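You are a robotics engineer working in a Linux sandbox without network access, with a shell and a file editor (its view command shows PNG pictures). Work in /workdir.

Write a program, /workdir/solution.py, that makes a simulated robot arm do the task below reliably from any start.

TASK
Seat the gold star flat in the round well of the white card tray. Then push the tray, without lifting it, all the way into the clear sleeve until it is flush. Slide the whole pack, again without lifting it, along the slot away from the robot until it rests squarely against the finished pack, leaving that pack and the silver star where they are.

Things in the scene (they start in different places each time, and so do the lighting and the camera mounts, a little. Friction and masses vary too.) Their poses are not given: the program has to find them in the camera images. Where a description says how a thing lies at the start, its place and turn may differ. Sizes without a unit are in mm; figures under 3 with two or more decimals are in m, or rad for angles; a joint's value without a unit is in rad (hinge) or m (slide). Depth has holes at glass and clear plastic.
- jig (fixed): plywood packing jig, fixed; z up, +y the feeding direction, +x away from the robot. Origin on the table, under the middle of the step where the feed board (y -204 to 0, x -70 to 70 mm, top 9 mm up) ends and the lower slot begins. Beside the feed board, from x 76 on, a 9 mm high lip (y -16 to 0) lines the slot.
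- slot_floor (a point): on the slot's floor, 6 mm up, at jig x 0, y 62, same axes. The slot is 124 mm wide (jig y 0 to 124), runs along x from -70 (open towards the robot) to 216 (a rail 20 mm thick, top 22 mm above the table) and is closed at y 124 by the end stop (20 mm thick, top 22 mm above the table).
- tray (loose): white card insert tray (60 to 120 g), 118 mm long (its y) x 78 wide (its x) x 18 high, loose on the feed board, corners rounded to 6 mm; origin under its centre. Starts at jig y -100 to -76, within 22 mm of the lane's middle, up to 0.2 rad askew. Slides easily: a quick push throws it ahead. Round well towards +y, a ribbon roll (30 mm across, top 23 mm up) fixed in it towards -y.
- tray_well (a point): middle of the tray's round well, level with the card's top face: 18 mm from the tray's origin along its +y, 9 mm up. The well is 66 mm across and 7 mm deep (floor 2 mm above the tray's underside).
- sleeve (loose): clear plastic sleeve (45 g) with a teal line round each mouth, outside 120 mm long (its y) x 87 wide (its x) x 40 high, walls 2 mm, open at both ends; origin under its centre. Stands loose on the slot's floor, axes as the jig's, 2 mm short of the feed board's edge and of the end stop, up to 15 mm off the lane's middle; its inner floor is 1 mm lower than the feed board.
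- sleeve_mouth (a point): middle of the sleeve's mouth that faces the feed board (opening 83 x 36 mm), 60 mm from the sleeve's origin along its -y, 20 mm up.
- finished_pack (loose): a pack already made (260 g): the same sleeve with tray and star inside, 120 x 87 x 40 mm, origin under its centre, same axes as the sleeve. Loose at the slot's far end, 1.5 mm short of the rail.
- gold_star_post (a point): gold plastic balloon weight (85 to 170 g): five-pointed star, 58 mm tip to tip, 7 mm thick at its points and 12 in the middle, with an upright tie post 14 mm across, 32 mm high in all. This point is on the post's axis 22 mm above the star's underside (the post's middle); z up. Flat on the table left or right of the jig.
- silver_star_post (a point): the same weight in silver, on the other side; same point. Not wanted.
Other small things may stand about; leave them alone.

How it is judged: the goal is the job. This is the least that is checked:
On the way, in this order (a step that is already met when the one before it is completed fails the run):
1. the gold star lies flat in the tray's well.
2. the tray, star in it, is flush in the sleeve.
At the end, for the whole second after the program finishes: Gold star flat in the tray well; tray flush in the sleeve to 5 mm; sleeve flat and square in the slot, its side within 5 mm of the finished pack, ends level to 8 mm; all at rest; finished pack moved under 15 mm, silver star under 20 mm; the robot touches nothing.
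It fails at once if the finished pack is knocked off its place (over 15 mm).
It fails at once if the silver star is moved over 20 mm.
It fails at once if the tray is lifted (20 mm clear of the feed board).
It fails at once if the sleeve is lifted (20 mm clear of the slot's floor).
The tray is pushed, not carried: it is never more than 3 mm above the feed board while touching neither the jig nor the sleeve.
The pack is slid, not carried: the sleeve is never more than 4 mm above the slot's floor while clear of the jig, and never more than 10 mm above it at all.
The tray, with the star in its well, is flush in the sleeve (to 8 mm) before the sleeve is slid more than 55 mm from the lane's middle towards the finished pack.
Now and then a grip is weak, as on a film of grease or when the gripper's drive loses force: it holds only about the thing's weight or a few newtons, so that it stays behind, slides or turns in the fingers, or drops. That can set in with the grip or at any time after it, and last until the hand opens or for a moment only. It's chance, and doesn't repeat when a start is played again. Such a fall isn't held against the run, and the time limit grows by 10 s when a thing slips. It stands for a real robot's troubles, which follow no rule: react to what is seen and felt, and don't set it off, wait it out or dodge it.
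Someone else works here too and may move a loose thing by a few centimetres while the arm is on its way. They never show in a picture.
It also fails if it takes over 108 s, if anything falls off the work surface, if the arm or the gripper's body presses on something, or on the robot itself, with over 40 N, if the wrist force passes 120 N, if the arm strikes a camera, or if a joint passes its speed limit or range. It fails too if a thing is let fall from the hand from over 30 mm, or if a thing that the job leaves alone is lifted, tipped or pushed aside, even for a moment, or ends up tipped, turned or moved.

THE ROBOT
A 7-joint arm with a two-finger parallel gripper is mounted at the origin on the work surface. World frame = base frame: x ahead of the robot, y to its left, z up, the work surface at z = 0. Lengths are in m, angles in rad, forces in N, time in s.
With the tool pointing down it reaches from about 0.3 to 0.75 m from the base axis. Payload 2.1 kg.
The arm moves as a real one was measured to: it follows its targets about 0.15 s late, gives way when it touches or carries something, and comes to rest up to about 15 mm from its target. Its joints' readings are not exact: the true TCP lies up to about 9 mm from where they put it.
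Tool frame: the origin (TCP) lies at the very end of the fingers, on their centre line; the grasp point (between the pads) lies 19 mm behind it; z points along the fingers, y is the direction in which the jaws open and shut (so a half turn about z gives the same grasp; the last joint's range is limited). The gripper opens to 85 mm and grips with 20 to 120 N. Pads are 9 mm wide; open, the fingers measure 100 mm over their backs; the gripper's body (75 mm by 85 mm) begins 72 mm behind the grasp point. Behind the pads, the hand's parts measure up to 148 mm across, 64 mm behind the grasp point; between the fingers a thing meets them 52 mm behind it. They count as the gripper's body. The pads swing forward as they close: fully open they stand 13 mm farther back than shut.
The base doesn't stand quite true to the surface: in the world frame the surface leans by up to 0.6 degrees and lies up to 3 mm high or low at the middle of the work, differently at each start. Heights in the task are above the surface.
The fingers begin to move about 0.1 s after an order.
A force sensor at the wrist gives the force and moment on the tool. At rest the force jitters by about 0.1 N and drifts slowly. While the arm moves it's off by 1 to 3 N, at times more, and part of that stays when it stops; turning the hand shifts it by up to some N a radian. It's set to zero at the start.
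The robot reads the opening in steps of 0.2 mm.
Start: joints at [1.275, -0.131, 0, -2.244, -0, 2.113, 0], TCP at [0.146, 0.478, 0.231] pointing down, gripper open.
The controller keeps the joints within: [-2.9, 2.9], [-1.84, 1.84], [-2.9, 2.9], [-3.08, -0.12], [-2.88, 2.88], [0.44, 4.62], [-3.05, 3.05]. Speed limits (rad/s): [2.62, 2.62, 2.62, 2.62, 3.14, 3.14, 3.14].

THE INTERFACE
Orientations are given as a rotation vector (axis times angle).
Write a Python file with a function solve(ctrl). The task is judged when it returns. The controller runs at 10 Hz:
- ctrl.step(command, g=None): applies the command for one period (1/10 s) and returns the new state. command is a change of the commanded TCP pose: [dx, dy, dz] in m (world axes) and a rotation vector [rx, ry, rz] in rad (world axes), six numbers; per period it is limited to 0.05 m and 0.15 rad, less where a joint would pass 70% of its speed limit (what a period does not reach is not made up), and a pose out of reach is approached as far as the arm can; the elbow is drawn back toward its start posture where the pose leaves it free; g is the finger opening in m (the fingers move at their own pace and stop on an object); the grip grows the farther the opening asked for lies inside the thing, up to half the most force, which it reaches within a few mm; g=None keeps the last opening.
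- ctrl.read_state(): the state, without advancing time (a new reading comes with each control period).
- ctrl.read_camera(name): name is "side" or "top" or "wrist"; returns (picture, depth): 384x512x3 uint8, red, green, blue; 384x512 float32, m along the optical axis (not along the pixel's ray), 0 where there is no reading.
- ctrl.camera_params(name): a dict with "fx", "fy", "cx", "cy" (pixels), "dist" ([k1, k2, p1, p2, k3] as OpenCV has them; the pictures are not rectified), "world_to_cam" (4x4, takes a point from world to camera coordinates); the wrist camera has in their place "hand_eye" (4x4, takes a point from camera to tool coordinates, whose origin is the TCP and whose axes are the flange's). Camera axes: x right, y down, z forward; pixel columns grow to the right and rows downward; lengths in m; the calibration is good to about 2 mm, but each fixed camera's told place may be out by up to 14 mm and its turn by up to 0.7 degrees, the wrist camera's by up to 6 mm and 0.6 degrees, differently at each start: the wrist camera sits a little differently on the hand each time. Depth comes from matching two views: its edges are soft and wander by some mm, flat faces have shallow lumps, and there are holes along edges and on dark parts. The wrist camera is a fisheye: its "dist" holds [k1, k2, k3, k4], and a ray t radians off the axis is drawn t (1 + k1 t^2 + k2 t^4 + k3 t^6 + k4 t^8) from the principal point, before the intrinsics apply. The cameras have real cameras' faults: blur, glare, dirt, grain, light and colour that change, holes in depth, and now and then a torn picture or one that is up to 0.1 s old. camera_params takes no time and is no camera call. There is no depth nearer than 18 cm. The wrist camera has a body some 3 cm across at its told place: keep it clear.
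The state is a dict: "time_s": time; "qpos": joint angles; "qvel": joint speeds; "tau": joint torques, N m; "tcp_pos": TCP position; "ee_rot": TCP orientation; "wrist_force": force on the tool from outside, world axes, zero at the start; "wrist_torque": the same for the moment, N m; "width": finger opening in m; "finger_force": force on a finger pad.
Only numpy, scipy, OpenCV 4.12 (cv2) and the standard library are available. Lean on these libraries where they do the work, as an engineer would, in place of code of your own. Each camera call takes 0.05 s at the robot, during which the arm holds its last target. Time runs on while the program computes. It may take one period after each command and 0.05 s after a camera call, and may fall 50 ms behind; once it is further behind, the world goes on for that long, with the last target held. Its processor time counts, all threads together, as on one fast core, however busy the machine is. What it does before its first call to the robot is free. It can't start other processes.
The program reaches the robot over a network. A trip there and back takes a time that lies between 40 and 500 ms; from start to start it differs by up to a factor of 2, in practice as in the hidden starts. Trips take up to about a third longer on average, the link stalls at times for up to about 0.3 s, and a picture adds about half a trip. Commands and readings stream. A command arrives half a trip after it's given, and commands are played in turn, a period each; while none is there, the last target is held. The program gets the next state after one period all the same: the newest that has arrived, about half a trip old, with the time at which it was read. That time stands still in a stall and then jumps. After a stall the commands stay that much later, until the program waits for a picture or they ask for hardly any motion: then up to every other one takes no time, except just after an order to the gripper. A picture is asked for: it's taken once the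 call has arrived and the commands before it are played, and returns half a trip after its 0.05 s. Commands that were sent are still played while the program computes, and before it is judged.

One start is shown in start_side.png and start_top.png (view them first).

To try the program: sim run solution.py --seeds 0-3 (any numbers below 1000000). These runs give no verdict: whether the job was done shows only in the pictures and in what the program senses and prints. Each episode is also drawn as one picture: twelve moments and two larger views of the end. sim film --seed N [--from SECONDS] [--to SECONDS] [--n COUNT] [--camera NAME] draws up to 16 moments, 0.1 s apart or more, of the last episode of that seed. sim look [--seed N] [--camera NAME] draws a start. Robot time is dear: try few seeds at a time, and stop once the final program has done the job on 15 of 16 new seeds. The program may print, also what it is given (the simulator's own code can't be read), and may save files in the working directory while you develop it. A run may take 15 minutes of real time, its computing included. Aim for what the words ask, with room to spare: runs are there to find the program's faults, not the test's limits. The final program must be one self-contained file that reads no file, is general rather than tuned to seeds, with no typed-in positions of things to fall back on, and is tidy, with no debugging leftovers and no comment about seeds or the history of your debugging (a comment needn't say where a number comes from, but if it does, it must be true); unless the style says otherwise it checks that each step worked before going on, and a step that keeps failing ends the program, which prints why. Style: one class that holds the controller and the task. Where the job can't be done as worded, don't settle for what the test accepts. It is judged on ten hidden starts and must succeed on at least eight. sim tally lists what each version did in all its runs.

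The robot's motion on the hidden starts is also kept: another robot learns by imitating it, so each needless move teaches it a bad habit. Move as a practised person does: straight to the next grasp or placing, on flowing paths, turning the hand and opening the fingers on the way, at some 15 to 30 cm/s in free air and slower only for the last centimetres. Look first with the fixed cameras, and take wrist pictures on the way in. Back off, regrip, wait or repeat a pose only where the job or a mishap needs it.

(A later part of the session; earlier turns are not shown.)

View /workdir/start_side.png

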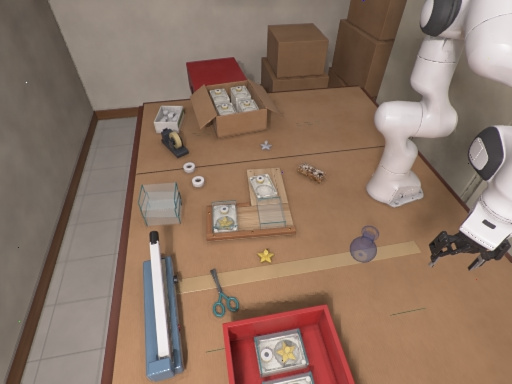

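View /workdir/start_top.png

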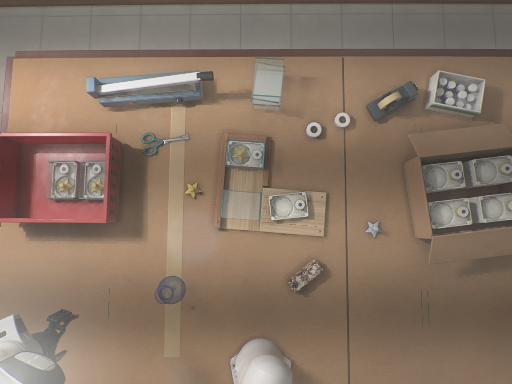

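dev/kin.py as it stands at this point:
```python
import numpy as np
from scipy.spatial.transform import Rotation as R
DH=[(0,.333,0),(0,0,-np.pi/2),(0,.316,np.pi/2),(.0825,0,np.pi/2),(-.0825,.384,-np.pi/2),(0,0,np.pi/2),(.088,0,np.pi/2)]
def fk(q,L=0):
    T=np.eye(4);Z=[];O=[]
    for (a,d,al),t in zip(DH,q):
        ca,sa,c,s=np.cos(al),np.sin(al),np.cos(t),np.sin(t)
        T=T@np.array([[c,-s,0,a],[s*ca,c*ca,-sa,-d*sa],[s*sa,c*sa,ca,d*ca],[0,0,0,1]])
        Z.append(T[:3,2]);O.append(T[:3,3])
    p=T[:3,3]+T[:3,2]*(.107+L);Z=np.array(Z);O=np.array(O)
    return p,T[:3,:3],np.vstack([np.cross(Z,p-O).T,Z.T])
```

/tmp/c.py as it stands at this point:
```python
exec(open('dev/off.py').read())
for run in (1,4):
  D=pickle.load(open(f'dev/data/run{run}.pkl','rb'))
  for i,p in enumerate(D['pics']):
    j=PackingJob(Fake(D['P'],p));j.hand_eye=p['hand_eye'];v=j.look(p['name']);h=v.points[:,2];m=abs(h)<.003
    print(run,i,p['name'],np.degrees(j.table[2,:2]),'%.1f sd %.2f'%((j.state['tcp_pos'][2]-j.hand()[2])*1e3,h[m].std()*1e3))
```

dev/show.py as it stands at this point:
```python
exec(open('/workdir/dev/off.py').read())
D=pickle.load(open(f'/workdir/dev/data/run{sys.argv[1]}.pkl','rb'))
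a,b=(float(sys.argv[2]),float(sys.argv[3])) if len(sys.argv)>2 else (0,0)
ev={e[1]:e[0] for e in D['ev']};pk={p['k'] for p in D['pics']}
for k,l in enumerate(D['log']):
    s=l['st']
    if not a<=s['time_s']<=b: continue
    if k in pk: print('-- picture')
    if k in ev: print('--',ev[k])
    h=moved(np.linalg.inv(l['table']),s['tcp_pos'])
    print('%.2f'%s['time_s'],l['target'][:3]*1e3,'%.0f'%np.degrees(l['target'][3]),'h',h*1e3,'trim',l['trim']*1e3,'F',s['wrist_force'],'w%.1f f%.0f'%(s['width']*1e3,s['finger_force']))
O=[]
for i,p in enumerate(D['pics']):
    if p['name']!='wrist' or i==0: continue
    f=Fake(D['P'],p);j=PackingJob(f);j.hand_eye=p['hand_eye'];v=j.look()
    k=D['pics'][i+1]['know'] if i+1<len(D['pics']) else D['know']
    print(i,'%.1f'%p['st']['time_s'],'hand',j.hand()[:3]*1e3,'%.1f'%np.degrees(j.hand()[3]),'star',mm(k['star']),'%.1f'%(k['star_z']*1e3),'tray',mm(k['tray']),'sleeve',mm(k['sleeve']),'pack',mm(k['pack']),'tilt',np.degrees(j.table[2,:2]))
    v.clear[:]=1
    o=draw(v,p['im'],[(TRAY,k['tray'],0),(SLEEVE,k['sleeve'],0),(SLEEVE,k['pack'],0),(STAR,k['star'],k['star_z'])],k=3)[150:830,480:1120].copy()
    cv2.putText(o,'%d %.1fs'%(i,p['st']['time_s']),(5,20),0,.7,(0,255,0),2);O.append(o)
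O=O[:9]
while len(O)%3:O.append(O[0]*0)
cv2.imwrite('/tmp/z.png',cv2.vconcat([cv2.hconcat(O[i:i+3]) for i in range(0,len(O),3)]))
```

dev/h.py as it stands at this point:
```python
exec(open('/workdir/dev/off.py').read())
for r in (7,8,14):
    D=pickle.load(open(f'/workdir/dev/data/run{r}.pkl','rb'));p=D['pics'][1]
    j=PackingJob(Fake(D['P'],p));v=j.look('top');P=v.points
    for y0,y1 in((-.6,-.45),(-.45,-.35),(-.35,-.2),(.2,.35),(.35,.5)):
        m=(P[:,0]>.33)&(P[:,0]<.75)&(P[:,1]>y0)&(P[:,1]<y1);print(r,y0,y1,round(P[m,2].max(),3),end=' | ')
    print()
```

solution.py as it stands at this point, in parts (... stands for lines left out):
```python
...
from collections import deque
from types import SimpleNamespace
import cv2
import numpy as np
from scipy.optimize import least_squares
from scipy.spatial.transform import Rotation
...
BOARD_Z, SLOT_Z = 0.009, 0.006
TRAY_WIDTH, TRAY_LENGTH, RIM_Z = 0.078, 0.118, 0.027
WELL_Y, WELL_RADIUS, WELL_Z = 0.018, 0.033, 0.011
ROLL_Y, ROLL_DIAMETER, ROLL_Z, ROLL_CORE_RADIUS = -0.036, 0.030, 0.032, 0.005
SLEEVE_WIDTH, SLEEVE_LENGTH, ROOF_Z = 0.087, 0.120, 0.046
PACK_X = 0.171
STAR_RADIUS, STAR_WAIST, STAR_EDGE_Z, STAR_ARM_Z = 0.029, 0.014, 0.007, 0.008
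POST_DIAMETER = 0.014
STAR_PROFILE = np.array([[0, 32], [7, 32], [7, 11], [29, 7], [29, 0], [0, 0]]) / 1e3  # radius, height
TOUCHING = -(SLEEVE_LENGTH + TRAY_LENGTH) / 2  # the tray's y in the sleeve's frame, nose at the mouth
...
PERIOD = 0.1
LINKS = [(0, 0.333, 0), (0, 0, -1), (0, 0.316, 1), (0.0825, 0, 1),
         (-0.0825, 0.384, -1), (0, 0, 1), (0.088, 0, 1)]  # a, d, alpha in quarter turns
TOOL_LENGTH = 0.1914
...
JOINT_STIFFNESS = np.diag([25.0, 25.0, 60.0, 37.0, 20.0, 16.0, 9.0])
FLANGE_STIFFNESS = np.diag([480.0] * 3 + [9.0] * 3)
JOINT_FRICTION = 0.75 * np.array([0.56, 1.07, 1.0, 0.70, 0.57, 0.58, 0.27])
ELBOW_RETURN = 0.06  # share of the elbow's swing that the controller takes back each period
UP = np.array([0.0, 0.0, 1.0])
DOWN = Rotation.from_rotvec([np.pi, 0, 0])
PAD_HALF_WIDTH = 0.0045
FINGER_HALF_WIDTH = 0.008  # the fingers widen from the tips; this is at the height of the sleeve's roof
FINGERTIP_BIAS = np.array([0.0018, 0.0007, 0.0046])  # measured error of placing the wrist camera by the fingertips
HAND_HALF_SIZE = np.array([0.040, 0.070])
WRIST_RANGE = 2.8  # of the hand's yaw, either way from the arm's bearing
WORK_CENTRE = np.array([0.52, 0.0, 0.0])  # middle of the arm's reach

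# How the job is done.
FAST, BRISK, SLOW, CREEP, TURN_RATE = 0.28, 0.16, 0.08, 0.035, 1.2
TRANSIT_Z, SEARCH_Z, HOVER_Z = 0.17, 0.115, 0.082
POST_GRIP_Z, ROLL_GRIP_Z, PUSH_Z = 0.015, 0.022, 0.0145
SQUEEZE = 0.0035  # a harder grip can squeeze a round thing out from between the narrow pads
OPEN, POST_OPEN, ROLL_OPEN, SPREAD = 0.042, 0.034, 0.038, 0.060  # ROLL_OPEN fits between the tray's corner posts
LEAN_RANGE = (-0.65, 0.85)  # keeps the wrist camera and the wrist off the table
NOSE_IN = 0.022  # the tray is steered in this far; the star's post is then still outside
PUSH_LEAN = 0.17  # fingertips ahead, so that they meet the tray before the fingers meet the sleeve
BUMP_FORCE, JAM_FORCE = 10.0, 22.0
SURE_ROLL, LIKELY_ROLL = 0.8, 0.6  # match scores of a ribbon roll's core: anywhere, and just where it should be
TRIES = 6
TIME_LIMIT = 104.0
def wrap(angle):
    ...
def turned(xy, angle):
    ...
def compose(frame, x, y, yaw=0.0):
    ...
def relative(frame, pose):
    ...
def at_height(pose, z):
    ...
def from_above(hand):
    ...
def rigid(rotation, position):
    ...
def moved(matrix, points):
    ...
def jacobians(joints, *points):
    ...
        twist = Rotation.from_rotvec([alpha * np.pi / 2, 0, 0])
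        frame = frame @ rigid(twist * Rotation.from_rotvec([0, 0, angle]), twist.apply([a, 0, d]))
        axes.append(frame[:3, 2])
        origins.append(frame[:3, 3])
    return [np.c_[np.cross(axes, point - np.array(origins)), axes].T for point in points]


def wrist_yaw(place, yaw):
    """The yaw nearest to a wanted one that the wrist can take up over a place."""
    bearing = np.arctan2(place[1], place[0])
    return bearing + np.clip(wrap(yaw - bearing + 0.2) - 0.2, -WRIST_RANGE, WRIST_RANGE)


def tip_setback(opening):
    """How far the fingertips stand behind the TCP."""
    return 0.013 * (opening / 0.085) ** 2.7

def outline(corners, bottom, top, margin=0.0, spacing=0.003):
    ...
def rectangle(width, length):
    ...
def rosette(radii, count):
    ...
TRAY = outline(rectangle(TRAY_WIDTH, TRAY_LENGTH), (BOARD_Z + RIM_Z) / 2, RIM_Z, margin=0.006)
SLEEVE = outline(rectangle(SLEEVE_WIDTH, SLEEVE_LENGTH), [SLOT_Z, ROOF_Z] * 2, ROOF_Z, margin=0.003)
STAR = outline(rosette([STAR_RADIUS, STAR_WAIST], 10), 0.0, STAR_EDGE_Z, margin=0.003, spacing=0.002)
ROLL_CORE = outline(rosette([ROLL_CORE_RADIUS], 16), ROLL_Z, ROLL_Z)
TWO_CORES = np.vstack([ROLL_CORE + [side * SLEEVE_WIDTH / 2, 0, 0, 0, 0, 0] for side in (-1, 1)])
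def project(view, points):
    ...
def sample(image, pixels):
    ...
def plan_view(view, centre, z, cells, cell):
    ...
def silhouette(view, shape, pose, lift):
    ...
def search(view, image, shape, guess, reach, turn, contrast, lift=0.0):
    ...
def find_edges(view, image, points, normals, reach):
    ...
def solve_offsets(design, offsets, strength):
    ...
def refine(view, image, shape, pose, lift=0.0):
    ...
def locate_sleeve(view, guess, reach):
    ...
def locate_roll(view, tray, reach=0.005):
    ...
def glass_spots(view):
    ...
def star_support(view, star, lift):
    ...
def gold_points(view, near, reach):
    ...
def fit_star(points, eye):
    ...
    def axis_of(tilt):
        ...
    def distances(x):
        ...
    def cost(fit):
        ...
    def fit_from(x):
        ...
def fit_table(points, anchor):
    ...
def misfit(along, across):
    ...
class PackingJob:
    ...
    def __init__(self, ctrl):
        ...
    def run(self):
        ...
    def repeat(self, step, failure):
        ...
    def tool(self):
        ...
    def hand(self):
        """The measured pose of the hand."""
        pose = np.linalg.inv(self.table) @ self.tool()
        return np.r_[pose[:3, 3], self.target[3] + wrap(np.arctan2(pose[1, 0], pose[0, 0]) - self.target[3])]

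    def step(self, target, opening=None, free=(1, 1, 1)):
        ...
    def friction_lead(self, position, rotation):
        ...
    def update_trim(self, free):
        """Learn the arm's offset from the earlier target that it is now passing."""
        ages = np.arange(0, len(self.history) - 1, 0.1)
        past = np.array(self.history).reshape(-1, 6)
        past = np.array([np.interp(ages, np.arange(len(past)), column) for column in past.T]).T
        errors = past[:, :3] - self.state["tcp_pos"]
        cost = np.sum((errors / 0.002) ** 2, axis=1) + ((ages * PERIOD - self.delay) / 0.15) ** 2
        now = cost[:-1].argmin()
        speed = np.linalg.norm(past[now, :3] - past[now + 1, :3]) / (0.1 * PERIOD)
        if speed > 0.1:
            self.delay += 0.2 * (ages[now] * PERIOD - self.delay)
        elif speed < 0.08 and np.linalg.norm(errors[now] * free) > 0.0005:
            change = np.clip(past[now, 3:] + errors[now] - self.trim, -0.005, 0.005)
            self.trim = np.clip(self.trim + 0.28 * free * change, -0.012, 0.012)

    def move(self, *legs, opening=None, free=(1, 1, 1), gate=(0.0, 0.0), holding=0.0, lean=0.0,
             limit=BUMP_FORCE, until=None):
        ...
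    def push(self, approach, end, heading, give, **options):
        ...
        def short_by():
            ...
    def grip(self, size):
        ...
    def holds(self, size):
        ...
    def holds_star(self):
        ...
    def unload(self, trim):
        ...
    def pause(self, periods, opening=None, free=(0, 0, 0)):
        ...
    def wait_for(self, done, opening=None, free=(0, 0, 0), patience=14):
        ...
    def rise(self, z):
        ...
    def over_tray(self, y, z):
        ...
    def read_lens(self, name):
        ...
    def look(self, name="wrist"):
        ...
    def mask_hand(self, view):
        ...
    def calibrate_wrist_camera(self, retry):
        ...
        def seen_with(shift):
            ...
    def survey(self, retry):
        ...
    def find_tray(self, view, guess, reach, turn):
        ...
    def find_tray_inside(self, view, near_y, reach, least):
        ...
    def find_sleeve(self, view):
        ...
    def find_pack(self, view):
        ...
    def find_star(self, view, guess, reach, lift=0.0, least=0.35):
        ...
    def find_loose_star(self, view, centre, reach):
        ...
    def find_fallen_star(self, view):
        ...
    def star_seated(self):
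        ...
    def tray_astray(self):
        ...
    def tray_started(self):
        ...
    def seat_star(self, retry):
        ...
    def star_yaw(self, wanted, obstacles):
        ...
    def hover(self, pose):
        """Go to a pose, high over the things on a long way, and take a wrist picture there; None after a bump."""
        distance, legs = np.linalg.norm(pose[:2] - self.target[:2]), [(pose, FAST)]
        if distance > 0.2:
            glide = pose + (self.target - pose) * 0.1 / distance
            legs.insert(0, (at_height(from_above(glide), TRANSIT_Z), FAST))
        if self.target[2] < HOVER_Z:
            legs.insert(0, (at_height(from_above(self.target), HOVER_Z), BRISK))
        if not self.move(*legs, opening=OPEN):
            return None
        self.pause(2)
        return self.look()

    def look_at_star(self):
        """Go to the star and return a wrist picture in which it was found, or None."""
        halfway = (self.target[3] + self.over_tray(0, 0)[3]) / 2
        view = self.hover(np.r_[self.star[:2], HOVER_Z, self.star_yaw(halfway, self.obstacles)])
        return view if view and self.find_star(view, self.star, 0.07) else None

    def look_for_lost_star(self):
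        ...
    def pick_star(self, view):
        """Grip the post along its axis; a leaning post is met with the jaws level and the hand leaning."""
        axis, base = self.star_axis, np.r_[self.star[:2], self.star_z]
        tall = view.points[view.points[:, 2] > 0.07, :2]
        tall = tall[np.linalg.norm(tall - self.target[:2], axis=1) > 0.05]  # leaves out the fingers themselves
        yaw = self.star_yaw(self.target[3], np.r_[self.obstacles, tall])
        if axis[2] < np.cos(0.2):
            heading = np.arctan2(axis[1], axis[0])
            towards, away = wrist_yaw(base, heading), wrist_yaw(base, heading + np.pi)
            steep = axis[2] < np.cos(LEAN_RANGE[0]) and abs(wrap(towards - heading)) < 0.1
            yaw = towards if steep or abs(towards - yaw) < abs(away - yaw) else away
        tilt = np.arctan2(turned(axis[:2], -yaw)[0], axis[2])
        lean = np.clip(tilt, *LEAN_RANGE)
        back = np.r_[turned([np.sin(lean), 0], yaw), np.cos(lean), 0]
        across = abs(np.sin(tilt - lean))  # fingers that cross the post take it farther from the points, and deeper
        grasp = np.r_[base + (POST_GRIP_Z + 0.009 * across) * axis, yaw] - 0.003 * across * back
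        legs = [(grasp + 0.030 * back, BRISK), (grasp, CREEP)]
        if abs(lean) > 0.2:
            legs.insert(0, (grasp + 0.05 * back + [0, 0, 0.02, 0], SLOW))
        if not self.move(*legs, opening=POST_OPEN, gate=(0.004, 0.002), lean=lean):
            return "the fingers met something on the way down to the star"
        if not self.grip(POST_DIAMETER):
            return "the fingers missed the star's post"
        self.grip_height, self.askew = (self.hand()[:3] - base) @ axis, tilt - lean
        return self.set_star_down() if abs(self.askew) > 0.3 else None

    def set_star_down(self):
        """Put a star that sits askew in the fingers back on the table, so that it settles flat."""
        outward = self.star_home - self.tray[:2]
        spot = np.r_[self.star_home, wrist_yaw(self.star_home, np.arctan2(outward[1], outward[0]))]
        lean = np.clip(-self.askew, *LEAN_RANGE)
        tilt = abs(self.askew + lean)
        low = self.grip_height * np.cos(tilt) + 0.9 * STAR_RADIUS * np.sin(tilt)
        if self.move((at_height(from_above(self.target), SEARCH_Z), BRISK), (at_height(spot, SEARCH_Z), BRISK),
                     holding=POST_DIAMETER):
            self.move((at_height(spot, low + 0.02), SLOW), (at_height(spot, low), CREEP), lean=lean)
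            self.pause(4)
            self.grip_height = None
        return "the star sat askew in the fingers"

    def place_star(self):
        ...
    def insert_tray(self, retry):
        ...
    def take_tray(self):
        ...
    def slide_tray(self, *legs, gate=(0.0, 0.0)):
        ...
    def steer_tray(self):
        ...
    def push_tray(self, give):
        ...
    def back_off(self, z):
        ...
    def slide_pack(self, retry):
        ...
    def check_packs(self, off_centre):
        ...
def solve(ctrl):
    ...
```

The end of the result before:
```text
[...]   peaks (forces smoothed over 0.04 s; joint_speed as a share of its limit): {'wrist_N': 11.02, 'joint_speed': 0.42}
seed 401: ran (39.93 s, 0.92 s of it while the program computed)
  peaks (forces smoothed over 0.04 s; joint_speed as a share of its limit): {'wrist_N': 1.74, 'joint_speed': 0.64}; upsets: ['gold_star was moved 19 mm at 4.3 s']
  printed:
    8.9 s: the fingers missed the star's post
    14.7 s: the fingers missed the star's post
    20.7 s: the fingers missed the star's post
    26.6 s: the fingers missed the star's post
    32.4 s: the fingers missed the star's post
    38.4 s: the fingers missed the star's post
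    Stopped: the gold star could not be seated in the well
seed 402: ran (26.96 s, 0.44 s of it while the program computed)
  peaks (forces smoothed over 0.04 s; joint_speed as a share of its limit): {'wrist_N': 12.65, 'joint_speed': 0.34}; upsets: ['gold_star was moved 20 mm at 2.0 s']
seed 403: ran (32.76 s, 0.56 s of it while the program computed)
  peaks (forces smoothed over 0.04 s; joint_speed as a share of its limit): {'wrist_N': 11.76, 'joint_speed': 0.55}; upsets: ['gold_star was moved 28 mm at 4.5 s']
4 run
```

```bash
cd /workdir; sim film --seed 401 --from 5 --to 9.2 --n 6 --camera wrist
```

View /workdir/pics/film_33_401.png

```bash
cd /workdir; ls -t pics | head -6
```

```text
picture: /workdir/pics/part_3_401.png
```

```text
The path /workdir/pics/film_33_401.png does not exist. Please provide a valid path.
```

```text
part_3_401.png
film_41_403.png
film_41_402.png
film_41_401.png
film_41_400.png
film_37_302.png
```

View /workdir/pics/part_3_401.png

View /workdir/pics/film_41_401.png

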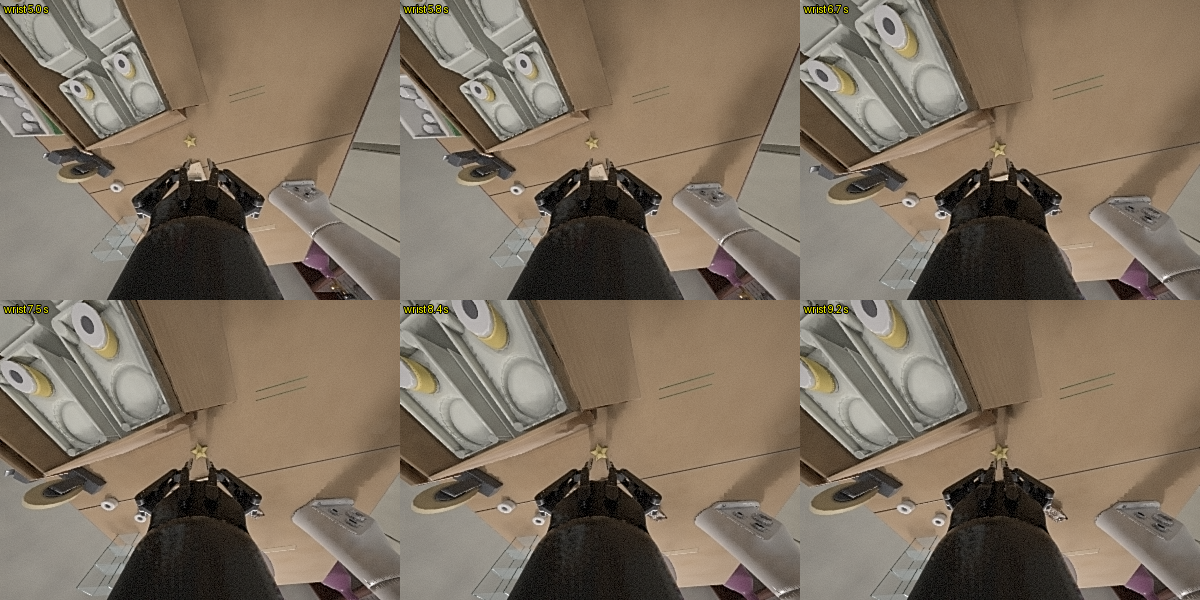

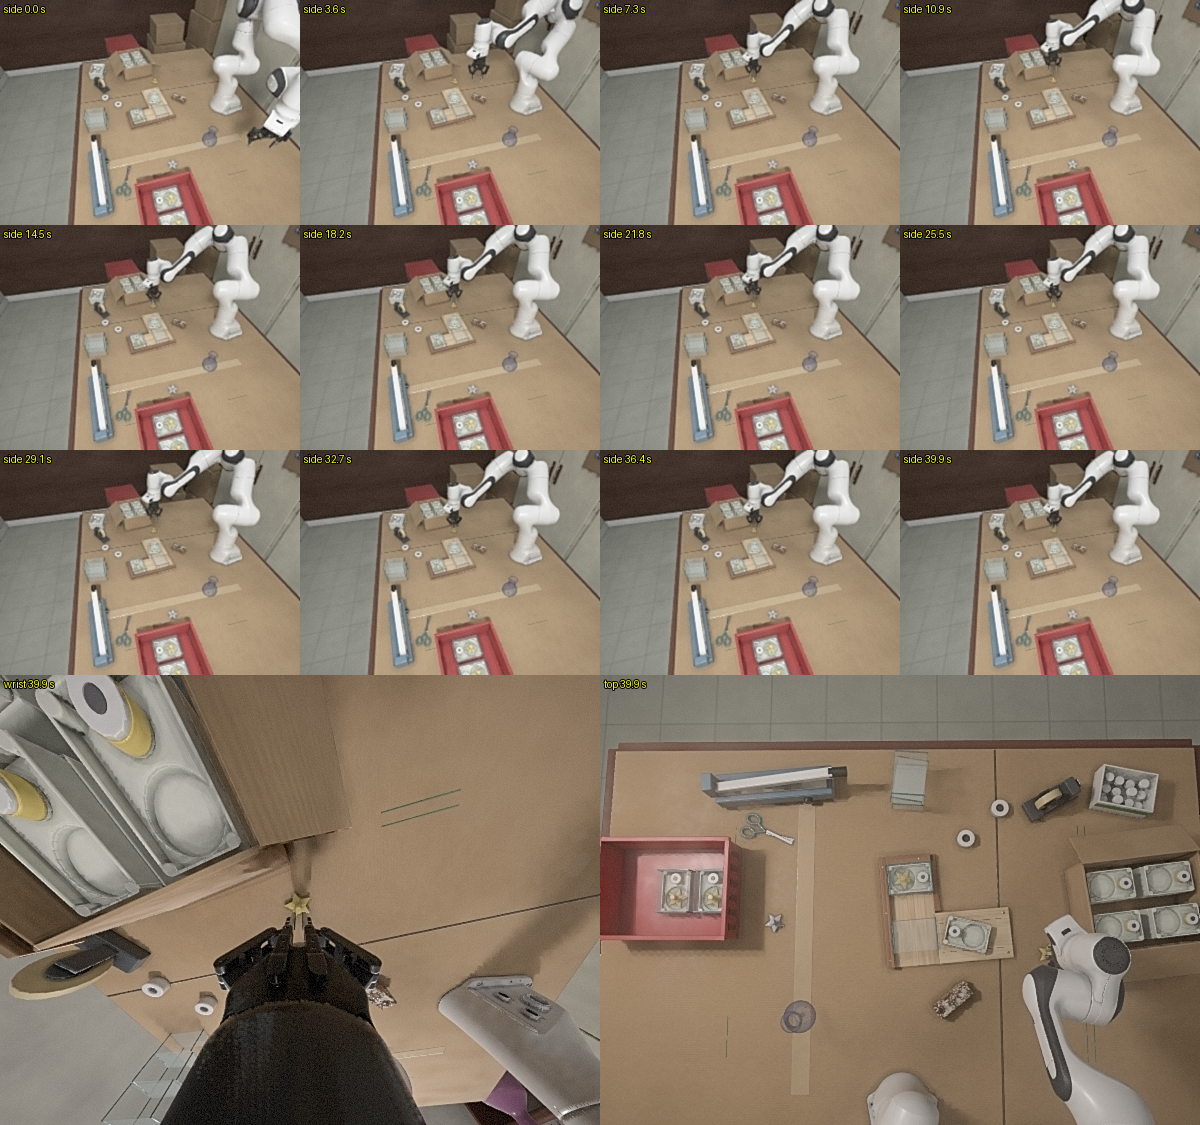

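```bash
cd /workdir; echo "TRIES=1" > /tmp/f.py; python3 dev/mk.py /tmp/f.py; sim run dev/rec.py --seeds 401 | grep -v drawn; python3 dev/show.py 24 4.5 9.2 | awk 'NR%4==0||/--/||/hand/' | cut -c1-200; python3 - <<'E'
exec(open('dev/off.py').read())
D=pickle.load(open('dev/data/run24.pkl','rb'));O=[]
for i in(0,2):
    p=D['pics'][i];j=PackingJob(Fake(D['P'],p));j.hand_eye=p['hand_eye'];v=j.look()
    Z=moved(v.pose,v.lens.rays*v.depth[...,None])[...,2]
    z=cv2.applyColorMap(np.clip((Z+.015)/.04*255,0,255).astype(np.uint8),cv2.COLORMAP_TURBO);z[v.depth==0]=0
    print(np.degrees(j.table[2,:2]),j.hand()*1e3,p['st']['tcp_pos']*1e3)
    O.append(cv2.hconcat([p['im'][...,::-1],z]))
cv2.imwrite('/tmp/z.png',cv2.resize(cv2.vconcat(O),None,fx=1.6,fy=1.6))
E
```

View /tmp/z.png

```text
seed 401: ran (10.32 s, 0.22 s of it while the program computed)
  peaks (forces smoothed over 0.04 s; joint_speed as a share of its limit): {'wrist_N': 1.85, 'joint_speed': 0.64}; upsets: ['gold_star was moved 19 mm at 4.2 s']
  printed:
    8.8 s: the fingers missed the star's post
    Stopped: the gold star could not be seated in the well
    run 24 cpu [0.02, 0.23, 0.04] delay 0.59 handeye [4.3 0.  1.2]
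1 run
-- picture
-- pick_star
5.40 [ 390.2 -394.4   68.2] 75 h [ 377.3 -362.8  101.5] trim [ 2.7 -2.7 -2.4] F [-0.2 -0.5 -0.2] w39.6 f0
5.71 [ 400.8 -407.3   37.5] 75 h [ 378.  -371.6   95.3] trim [ 5.8 -8.3 -8. ] F [-0.1  0.2  0.2] w34.0 f0
6.21 [ 400.8 -407.3   23.5] 75 h [ 397.5 -389.6   48.1] trim [ 4.4 -8.8 -7.9] F [ 0.4 -0.5 -0.3] w34.0 f0
6.60 [ 400.8 -407.3   20.2] 75 h [ 397.3 -390.1   37.3] trim [  5.6 -11.6  -5.1] F [0.1 0.1 0.3] w34.0 f0
7.00 [ 400.8 -407.3   20.2] 75 h [ 398.7 -395.3   34.6] trim [  7.7 -12.   -8.6] F [-0.1  0.1  0.1] w34.0 f0
7.40 [ 400.8 -407.3   20.2] 75 h [ 400.5 -395.1   30.9] trim [  6.3 -12.  -10.5] F [ 0.1  0.  -0.2] w34.0 f0
7.78 [ 400.8 -407.3   17.5] 75 h [ 399.5 -395.8   29. ] trim [  7.4 -12.  -12. ] F [ 0.   0.1 -0.3] w34.0 f0
-- grip
8.50 [ 400.8 -407.3   15. ] 75 h [ 401.  -395.4   22.2] trim [  7.6 -12.  -12. ] F [ 0.  -0.3 -0.2] w24.3 f0
2 5.1 hand [ 375.4 -362.3  101.2] 75.9 star [ 400.8 -407.3  -18.1] 0.0 tray [ 439.  -178.1  167.5] sleeve [436.  -36.    4.3] pack [594.5 -20.2   4.3] tilt [0.7 0.2]
[0.5 0.9] [ 145.6  477.9  218.8 1275. ] [145.6 477.9 231. ]
[0.7 0.2] [ 375.4 -362.3  101.2 1324.8] [ 375.4 -362.3  101.8]
```

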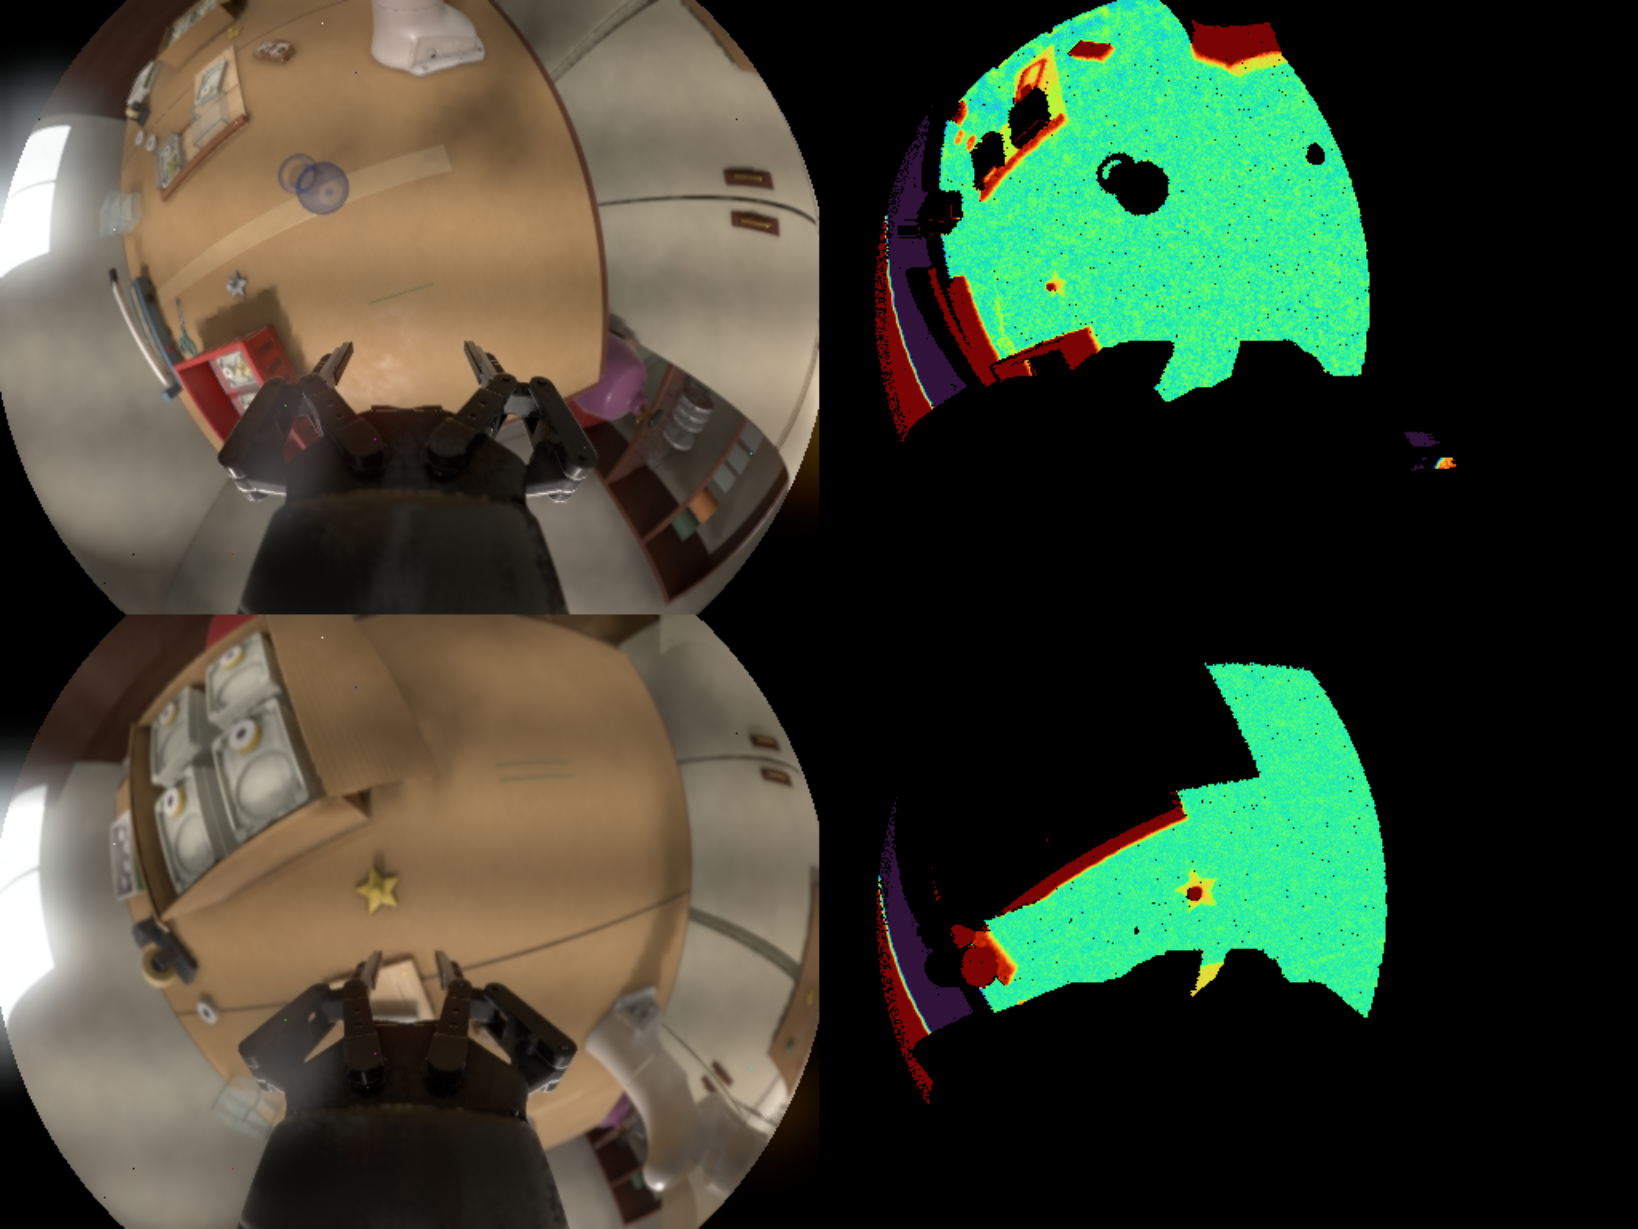

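```bash
cd /workdir; python3 - <<'E'
import pickle,numpy as np
np.set_printoptions(precision=2,suppress=True,linewidth=200)
D=pickle.load(open('dev/data/run24.pkl','rb'))
for l in D['log'][6:36:2]:
    s=l['st'];print('%.1f'%s['time_s'],'r aim %.3f sent %.3f hand %.3f'%(np.hypot(*l['aim'][0][:2]),np.hypot(*l['sent'][0][:2]),np.hypot(*s['tcp_pos'][:2])),np.array(s['qpos']),np.array(s['qvel']))
for r in (7,8,12,13,14,16,17,21,22):
    D=pickle.load(open(f'dev/data/run{r}.pkl','rb'));L=D['log']
    print(r,'min r %.3f'%min(np.hypot(*l['aim'][0][:2]) for l in L),'q4 %.2f'%min(l['st']['qpos'][3] for l in L),'q7',np.round([min(l['st']['qpos'][6] for l in L),max(l['st']['qpos'][6] for l in L)],2))
E
```

```text
1.4 r aim 0.389 sent 0.391 hand 0.473 [ 1.26 -0.2  -0.03 -2.33 -0.01  2.13 -0.03] [-0.14 -0.46 -0.17 -0.51 -0.05 -0.   -0.26]
1.7 r aim 0.350 sent 0.352 hand 0.423 [ 1.21 -0.35 -0.08 -2.48 -0.03  2.13 -0.11] [-0.22 -0.72 -0.22 -0.69 -0.13 -0.   -0.34]
1.9 r aim 0.317 sent 0.313 hand 0.380 [ 1.16 -0.49 -0.12 -2.62 -0.07  2.13 -0.18] [-0.3  -0.69 -0.24 -0.61 -0.2  -0.   -0.37]
2.1 r aim 0.291 sent 0.287 hand 0.349 [ 1.09 -0.62 -0.17 -2.72 -0.11  2.12 -0.26] [-0.4  -0.65 -0.26 -0.49 -0.26 -0.18 -0.44]
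2.3 r aim 0.273 sent 0.270 hand 0.312 [ 1.   -0.74 -0.22 -2.8  -0.17  2.05 -0.35] [-0.5  -0.62 -0.3  -0.34 -0.32 -0.29 -0.52]
2.5 r aim 0.267 sent 0.265 hand 0.287 [ 0.9  -0.86 -0.29 -2.86 -0.24  2.   -0.46] [-0.55 -0.52 -0.39 -0.26 -0.4  -0.23 -0.59]
2.7 r aim 0.272 sent 0.270 hand 0.273 [ 0.79 -0.95 -0.38 -2.9  -0.32  1.96 -0.58] [-0.54 -0.36 -0.45 -0.13 -0.45 -0.18 -0.6 ]
2.9 r aim 0.288 sent 0.286 hand 0.270 [ 0.68 -1.   -0.47 -2.91 -0.42  1.93 -0.71] [-0.53 -0.19 -0.53  0.   -0.49 -0.09 -0.66]
3.1 r aim 0.313 sent 0.315 hand 0.276 [ 0.58 -1.02 -0.58 -2.91 -0.52  1.93 -0.84] [-0.45 -0.01 -0.55  0.1  -0.46  0.   -0.64]
3.3 r aim 0.346 sent 0.352 hand 0.292 [ 0.51 -1.02 -0.69 -2.87 -0.6   1.93 -0.97] [-0.27  0.07 -0.5   0.27 -0.33  0.   -0.59]
3.5 r aim 0.384 sent 0.390 hand 0.316 [ 0.47 -0.97 -0.79 -2.81 -0.65  1.95 -1.08] [-0.17  0.47 -0.52  0.37 -0.14  0.38 -0.65]
3.7 r aim 0.425 sent 0.432 hand 0.353 [ 0.43 -0.84 -0.89 -2.72 -0.65  2.03 -1.23] [-0.16  0.66 -0.42  0.45  0.    0.37 -0.73]
3.9 r aim 0.466 sent 0.473 hand 0.393 [ 0.42 -0.71 -0.97 -2.63 -0.64  2.11 -1.38] [-0.    0.7  -0.45  0.5   0.25  0.37 -0.76]
4.1 r aim 0.503 sent 0.507 hand 0.432 [ 0.43 -0.56 -1.07 -2.53 -0.56  2.18 -1.54] [ 0.23  0.81 -0.61  0.48  0.59  0.41 -0.88]
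4.3 r aim 0.533 sent 0.538 hand 0.461 [ 0.53 -0.39 -1.24 -2.45 -0.4   2.27 -1.72] [ 0.94  1.05 -1.28  0.33  1.12  0.59 -1.13]
7 min r 0.342 q4 -2.75 q7 [-0.65  1.37]
8 min r 0.354 q4 -2.71 q7 [-0.58  1.44]
12 min r 0.354 q4 -2.71 q7 [-0.58  1.37]
13 min r 0.361 q4 -2.68 q7 [-1.97  1.55]
14 min r 0.331 q4 -2.78 q7 [-1.93  1.47]
16 min r 0.340 q4 -2.76 q7 [-2.33  0.  ]
17 min r 0.298 q4 -2.86 q7 [-0.43  1.64]
21 min r 0.295 q4 -2.85 q7 [-1.49  1.62]
22 min r 0.340 q4 -2.76 q7 [-0.    1.49]
```

```bash
cd /workdir; cat > dev/kin.py <<'E'
exec(open('/workdir/dev/off.py').read())
q0=np.array([1.275,-.131,0,-2.244,0,2.113,0]);lim=np.array([2.62]*4+[3.14]*3)
def fk(q):
    T=np.eye(4)
    for (a,d,al),t in zip(LINKS,q):
        tw=Rotation.from_rotvec([al*np.pi/2,0,0]);T=T@rigid(tw*Rotation.from_rotvec([0,0,t]),tw.apply([a,0,d]))
    return T
T0=fk(q0);off=np.linalg.inv(T0)@np.r_[.146,.478,.231,1]
def run(path,mode):
    q=q0.copy();m=0;e=0;Rr=Rotation.from_matrix(T0[:3,:3])
    for p in path:
        for it in range(3):
            T=fk(q);x=(T@off)[:3];J,=jacobians(q,x);P=np.linalg.pinv(J)
            w=(Rotation.from_rotvec([0,0,p[3]-1.275])*Rr*Rotation.from_matrix(T[:3,:3]).inv()).as_rotvec()
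            N=np.eye(7)-P@J
            dq=P@np.r_[p[:3]-x,w]+(it==0)*(-.06*q[2]*N[2] if mode==0 else mode*N@(q0-q))
            if it==0:qa=q.copy()
            q=q+dq
        m=max(m,(np.abs(q-qa)/.1/lim).max());e=max(e,abs(q[2]))
    return m,e,q[2]
def path(goal,rmin):
    a=np.array([.146,.478,.231,1.275]);d=np.linalg.norm((goal-a)[:2]);g=goal+(a-goal)*.1/d;g[2]=.17
    P=np.vstack([np.linspace(a,g,9),goal]);r=np.linalg.norm(P[:,:2],axis=1);P[:-1,:2]*=np.maximum(1,rmin/r[:-1])[:,None]
    t=np.r_[0,np.cumsum(np.linalg.norm(np.diff(P[:,:3],axis=0),axis=1))/.28];c=np.arange(0,t[-1]+1.5,.1)
    return np.array([np.interp(c,t,k) for k in P.T]).T,t[-1]
D=pickle.load(open('dev/data/run24.pkl','rb'))
for mode in(0,.03,.06,.1):print(mode,np.round(run([l['target'] for l in D['log'][:42]],mode),2).tolist())
print('real',[round(l['st']['qpos'][2],2) for l in D['log'][34:50:2]])
for goal in([.38,-.39,.082,1.3],[.38,-.39,.082,-.1],[.33,-.42,.082,1.3],[.55,-.33,.082,1.3],[.57,-.37,.082,-.1],[.38,-.22,.082,1.3]):
    print(goal,[(r,[round(v,2) for v in run(path(np.array(goal),r)[0],0)],round(path(np.array(goal),r)[1],1)) for r in(0,.36,.4,.44)].__repr__().replace('np.float64',''))
E
python3 dev/kin.py
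```

```text
0 [1.02, 2.01, -1.93]
0.03 [0.5, 1.87, -1.87]
0.06 [0.55, 1.87, -1.86]
0.1 [0.6, 1.87, -1.84]
real [np.float64(-1.24), np.float64(-1.56), np.float64(-1.86), np.float64(-1.94), np.float64(-1.94), np.float64(-1.94), np.float64(-1.97), np.float64(-2.08)]
[0.38, -0.39, 0.082, 1.3] [(0, [(0.89), (2.01), (-1.8)], (3.3)), (0.36, [(1.62), (1.35), (-0.83)], (3.5)), (0.4, [(0.78), (1.12), (-0.68)], (3.6)), (0.44, [(0.52), (0.94), (-0.58)], (3.7))]
[0.38, -0.39, 0.082, -0.1] [(0, [(0.59), (1.04), (-0.63)], (3.3)), (0.36, [(0.49), (0.9), (-0.56)], (3.5)), (0.4, [(0.46), (0.83), (-0.52)], (3.6)), (0.44, [(0.43), (0.76), (-0.48)], (3.7))]
[0.33, -0.42, 0.082, 1.3] [(0, [(0.53), (1.84), (-1.71)], (3.4)), (0.36, [(1.58), (2.05), (-1.81)], (3.6)), (0.4, [(1.0), (1.25), (-0.76)], (3.7)), (0.44, [(0.62), (1.0), (-0.62)], (3.8))]
[0.55, -0.33, 0.082, 1.3] [(0, [(0.4), (0.94), (-0.48)], (3.4)), (0.36, [(0.39), (0.93), (-0.48)], (3.4)), (0.4, [(0.36), (0.86), (-0.45)], (3.4)), (0.44, [(0.34), (0.78), (-0.42)], (3.5))]
[0.57, -0.37, 0.082, -0.1] [(0, [(0.32), (0.72), (-0.38)], (3.5)), (0.36, [(0.32), (0.71), (-0.38)], (3.5)), (0.4, [(0.31), (0.69), (-0.37)], (3.6)), (0.44, [(0.31), (0.65), (-0.35)], (3.7))]
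[0.38, -0.22, 0.082, 1.3] [(0, [(0.46), (1.25), (-0.85)], (2.8)), (0.36, [(0.48), (1.09), (-0.72)], (2.8)), (0.4, [(0.41), (0.95), (-0.62)], (2.9)), (0.44, [(0.29), (0.82), (-0.53)], (3.1))]
```

```bash
cd /workdir; sed -i '/^D=pickle/,$d' dev/kin.py; cat >> dev/kin.py <<'E'
def arc(goal,rmin=0):
    a=np.array([.146,.478,.231,1.275]);pol=lambda p:np.r_[np.hypot(*p[:2]),np.arctan2(p[1],p[0]),p[2:]]
    P=np.linspace(pol(a),pol(goal),12);P[:-1,0]=np.maximum(P[:-1,0],rmin);P[1:-1,2]=np.linspace(.231,.17,10);P[:,:2]=P[:,:1]*np.c_[np.cos(P[:,1]),np.sin(P[:,1])]
    t=np.r_[0,np.cumsum(np.linalg.norm(np.diff(P[:,:3],axis=0),axis=1))/.28];c=np.arange(0,t[-1]+1.5,.1)
    return np.array([np.interp(c,t,k) for k in P.T]).T,t[-1]
for xy in([.38,-.39],[.33,-.42],[.55,-.33],[.38,-.22],[.34,-.2]):
  for w in(-.65,.95,2.1):
    goal=np.r_[xy,.082,np.arctan2(xy[1],xy[0])+w]
    print(xy,w,[(n,np.round(run(p,0)[:2],2).tolist(),round(float(t),1)) for n,(p,t) in(('line',path(goal,0)),('.44',path(goal,.44)),('.48',path(goal,.48)),('arc',arc(goal)))])
E
python3 dev/kin.py
```

```text
[0.38, -0.39] -0.65 [('line', [0.4, 0.68], 3.3), ('.44', [0.38, 0.63], 3.7), ('.48', [0.35, 0.61], 3.8), ('arc', [0.17, 0.58], 4.0)]
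[0.38, -0.39] 0.95 [('line', [0.72, 1.14], 3.3), ('.44', [0.44, 0.79], 3.7), ('.48', [0.37, 0.7], 3.8), ('arc', [0.18, 0.59], 4.0)]
[0.38, -0.39] 2.1 [('line', [0.88, 2.01], 3.3), ('.44', [0.52, 0.94], 3.7), ('.48', [0.4, 0.77], 3.8), ('arc', [0.21, 0.6], 4.0)]
[0.33, -0.42] -0.65 [('line', [0.44, 0.75], 3.4), ('.44', [0.4, 0.65], 3.8), ('.48', [0.35, 0.64], 4.0), ('arc', [0.18, 0.6], 4.1)]
[0.33, -0.42] 0.95 [('line', [1.56, 1.41], 3.4), ('.44', [0.47, 0.82], 3.8), ('.48', [0.37, 0.72], 4.0), ('arc', [0.19, 0.62], 4.1)]
[0.33, -0.42] 2.1 [('line', [0.57, 1.86], 3.4), ('.44', [0.59, 0.98], 3.8), ('.48', [0.4, 0.79], 4.0), ('arc', [0.22, 0.64], 4.1)]
[0.55, -0.33] -0.65 [('line', [0.31, 0.57], 3.4), ('.44', [0.31, 0.56], 3.5), ('.48', [0.31, 0.55], 3.6), ('arc', [0.16, 0.5], 3.9)]
[0.55, -0.33] 0.95 [('line', [0.34, 0.78], 3.4), ('.44', [0.33, 0.69], 3.5), ('.48', [0.32, 0.63], 3.6), ('arc', [0.17, 0.45], 3.9)]
[0.55, -0.33] 2.1 [('line', [0.43, 0.99], 3.4), ('.44', [0.35, 0.8], 3.5), ('.48', [0.33, 0.69], 3.6), ('arc', [0.2, 0.42], 3.9)]
[0.38, -0.22] -0.65 [('line', [0.38, 0.56], 2.8), ('.44', [0.29, 0.56], 3.1), ('.48', [0.27, 0.55], 3.3), ('arc', [0.21, 0.56], 3.2)]
[0.38, -0.22] 0.95 [('line', [0.45, 0.94], 2.8), ('.44', [0.29, 0.71], 3.1), ('.48', [0.2, 0.63], 3.3), ('arc', [0.21, 0.67], 3.2)]
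[0.38, -0.22] 2.1 [('line', [0.49, 1.35], 2.8), ('.44', [0.3, 0.85], 3.1), ('.48', [0.22, 0.69], 3.3), ('arc', [0.26, 0.76], 3.2)]
[0.34, -0.2] -0.65 [('line', [0.4, 0.56], 2.6), ('.44', [0.3, 0.54], 3.1), ('.48', [0.31, 0.53], 3.3), ('arc', [0.24, 0.54], 3.1)]
[0.34, -0.2] 0.95 [('line', [0.42, 0.93], 2.6), ('.44', [0.3, 0.69], 3.1), ('.48', [0.27, 0.61], 3.3), ('arc', [0.25, 0.7], 3.1)]
[0.34, -0.2] 2.1 [('line', [0.39, 1.22], 2.6), ('.44', [0.3, 0.81], 3.1), ('.48', [0.27, 0.68], 3.3), ('arc', [0.25, 0.82], 3.1)]
```

```bash
cd /workdir; python3 - <<'E'
s=open('solution.py').read()
def R(a,b):
    global s
    assert s.count(a)==1,(s.count(a),a)
    s=s.replace(a,b)
R('''def wrist_yaw(place, yaw):
    """The yaw nearest to a wanted one that the wrist can take up over a place."""
    bearing = np.arctan2(place[1], place[0])
    return bearing + np.clip(wrap(yaw - bearing + 0.2) - 0.2, -WRIST_RANGE, WRIST_RANGE)
''','''def bearing(vector):
    return np.arctan2(vector[1], vector[0])


def wrist_yaw(place, yaw):
    """The yaw nearest to a wanted one that the wrist can take up over a place."""
    return bearing(place) + np.clip(wrap(yaw - bearing(place) + 0.2) - 0.2, -WRIST_RANGE, WRIST_RANGE)
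''')
R('wrap(np.arctan2(pose[1, 0], pose[0, 0]) - self.target[3])','wrap(bearing(pose[:, 0]) - self.target[3])')
R('heading = np.arctan2(axis[1], axis[0])','heading = bearing(axis)')
R('''        outward = self.star_home - self.tray[:2]
        spot = np.r_[self.star_home, wrist_yaw(self.star_home, np.arctan2(outward[1], outward[0]))]
''','''        spot = np.r_[self.star_home, wrist_yaw(self.star_home, bearing(self.star_home - self.tray[:2]))]
''')
R('''            legs.insert(0, (at_height(from_above(glide), TRANSIT_Z), FAST))
''','''            way = np.linspace(self.target, at_height(from_above(glide), TRANSIT_Z), 9)[1:]
            way[:, :2] *= np.maximum(1, SWING_RADIUS / np.linalg.norm(way[:, :2], axis=1, keepdims=True))
            legs = [(point, FAST) for point in way] + legs
''')
R('''        halfway = (self.target[3] + self.over_tray(0, 0)[3]) / 2
''','''        wrist_angles = [pose[3] - bearing(pose) for pose in (self.target, self.over_tray(0, 0))]
        halfway = bearing(self.star) + np.mean(wrist_angles)
''')
R('''WORK_CENTRE = ''','''SWING_RADIUS = 0.44  # a long move nearer to the base than this twists the elbow
WORK_CENTRE = ''')
R('-0.012, 0.012)','-0.04, 0.04)')
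open('solution.py','w').write(s)
E
awk 'length>120' solution.py; python3 dev/mk.py; sim run dev/rec.py --seeds 401 | grep -v drawn;  python3 dev/show.py 25 3 12 | awk 'NR%5==0||/--/' | cut -c1-125
```

```text
seed 401: ran (34.19 s, 0.53 s of it while the program computed)
  peaks (forces smoothed over 0.04 s; joint_speed as a share of its limit): {'wrist_N': 11.18, 'joint_speed': 0.39}; upsets: ['gold_star was moved 19 mm at 4.5 s']
  printed:
    in hand [-3.6  0.2] h 14.6 14.6 w 11.3 f 32
    in well [-0.1  0. ] z 11.0
    flush [-0.1 -0.5  0. ]
    gap 1.6 across -1.7
    done
    run 25 cpu [0.03, 0.23, 0.04, 0.11, 0.05, 0.03, 0.09, 0.07, 0.07, 0] delay 0.37 handeye [4.3 0.1 1.1]
1 run
3.46 [ 421.9 -110.3  183.4] 12 h [435.5 -18.6 187.9] trim [0. 0. 0.] F [ 1.1 -0.8 -0.2] w42.0 f0
3.95 [ 373.9 -240.6  174.5] -3 h [ 408.6 -151.2  183.1] trim [0. 0. 0.] F [ 0.6 -0.   0.2] w42.0 f0
4.46 [ 373.  -353.5  114.1] -18 h [ 358.  -274.4  169.7] trim [0. 0. 0.] F [ 0.  -0.2  0.3] w42.0 f0
4.95 [ 382.7 -388.6   82. ] -21 h [ 372.8 -369.7   99.2] trim [0. 0. 0.] F [ 0.7 -0.8 -0.4] w42.0 f0
-- picture
-- pick_star
5.66 [ 385.3 -388.2   74.6] -24 h [ 386.  -389.1   75.5] trim [-0.4  0.8  0.7] F [ 0.6 -0.4  0.1] w42.0 f0
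6.16 [ 398.  -405.9   46.2] -53 h [ 387.  -388.9   71.4] trim [-0.8  1.3  1. ] F [ 0.8 -0.3  0. ] w34.0 f0
6.65 [ 399.3 -407.7   27.5] -56 h [ 395.6 -403.3   42.5] trim [-0.8  1.3  1. ] F [ 1.  -0.3 -0.6] w34.0 f0
7.16 [ 399.3 -407.7   20.6] -56 h [ 397.1 -404.9   25. ] trim [ 1.5 -1.1  1.1] F [ 0.5 -0.4 -0.3] w34.0 f0
7.66 [ 399.3 -407.7   15.2] -56 h [ 400.5 -408.    20.8] trim [ 1.4 -1.7  1.1] F [ 0.5 -0.4 -0.4] w34.0 f0
-- grip
8.07 [ 399.3 -407.7   15. ] -56 h [ 399.7 -408.    15.3] trim [ 0.9 -1.5  1.1] F [ 0.8 -0.8 -0.3] w34.0 f0
-- place_star
8.45 [ 399.3 -407.7   16.3] -56 h [ 399.6 -408.2   14.6] trim [ 0.9 -1.5  1.1] F [ 0.2 -0.4  1.5] w11.3 f32
8.97 [ 400.1 -403.4   73.3] -53 h [ 400.6 -408.7   16.9] trim [ 0.6 -1.1  1.5] F [ 0.7 -0.2 -3. ] w11.3 f32
9.46 [ 409.6 -348.8   82. ] -23 h [ 406.4 -399.4   80.4] trim [ 0.4 -0.9  1.5] F [ 0.  -1.7  0.3] w11.3 f32
9.96 [ 420.3 -287.6   82. ] 12 h [ 415.4 -336.7   77.6] trim [ 0.4 -0.9  1.5] F [ 1.  -0.5 -1.4] w11.3 f32
10.46 [ 431.  -226.3   82. ] 46 h [ 424.5 -275.9   78.5] trim [ 0.4 -0.9  1.5] F [ 1.  -0.3 -1.8] w11.3 f32
10.95 [ 440.1 -173.7   82. ] 76 h [ 435.2 -214.1   78.7] trim [ 0.4 -0.9  1.5] F [ 0.3  0.  -2. ] w11.3 f32
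-- picture
5 17.0 hand [ 454.6 -147.8   21.8] 77.5 star [ 442.5 -200.2  187.7] 11.0 tray [ 448.3 -199.5    4.3] sleeve [436.  -36.    4.
```

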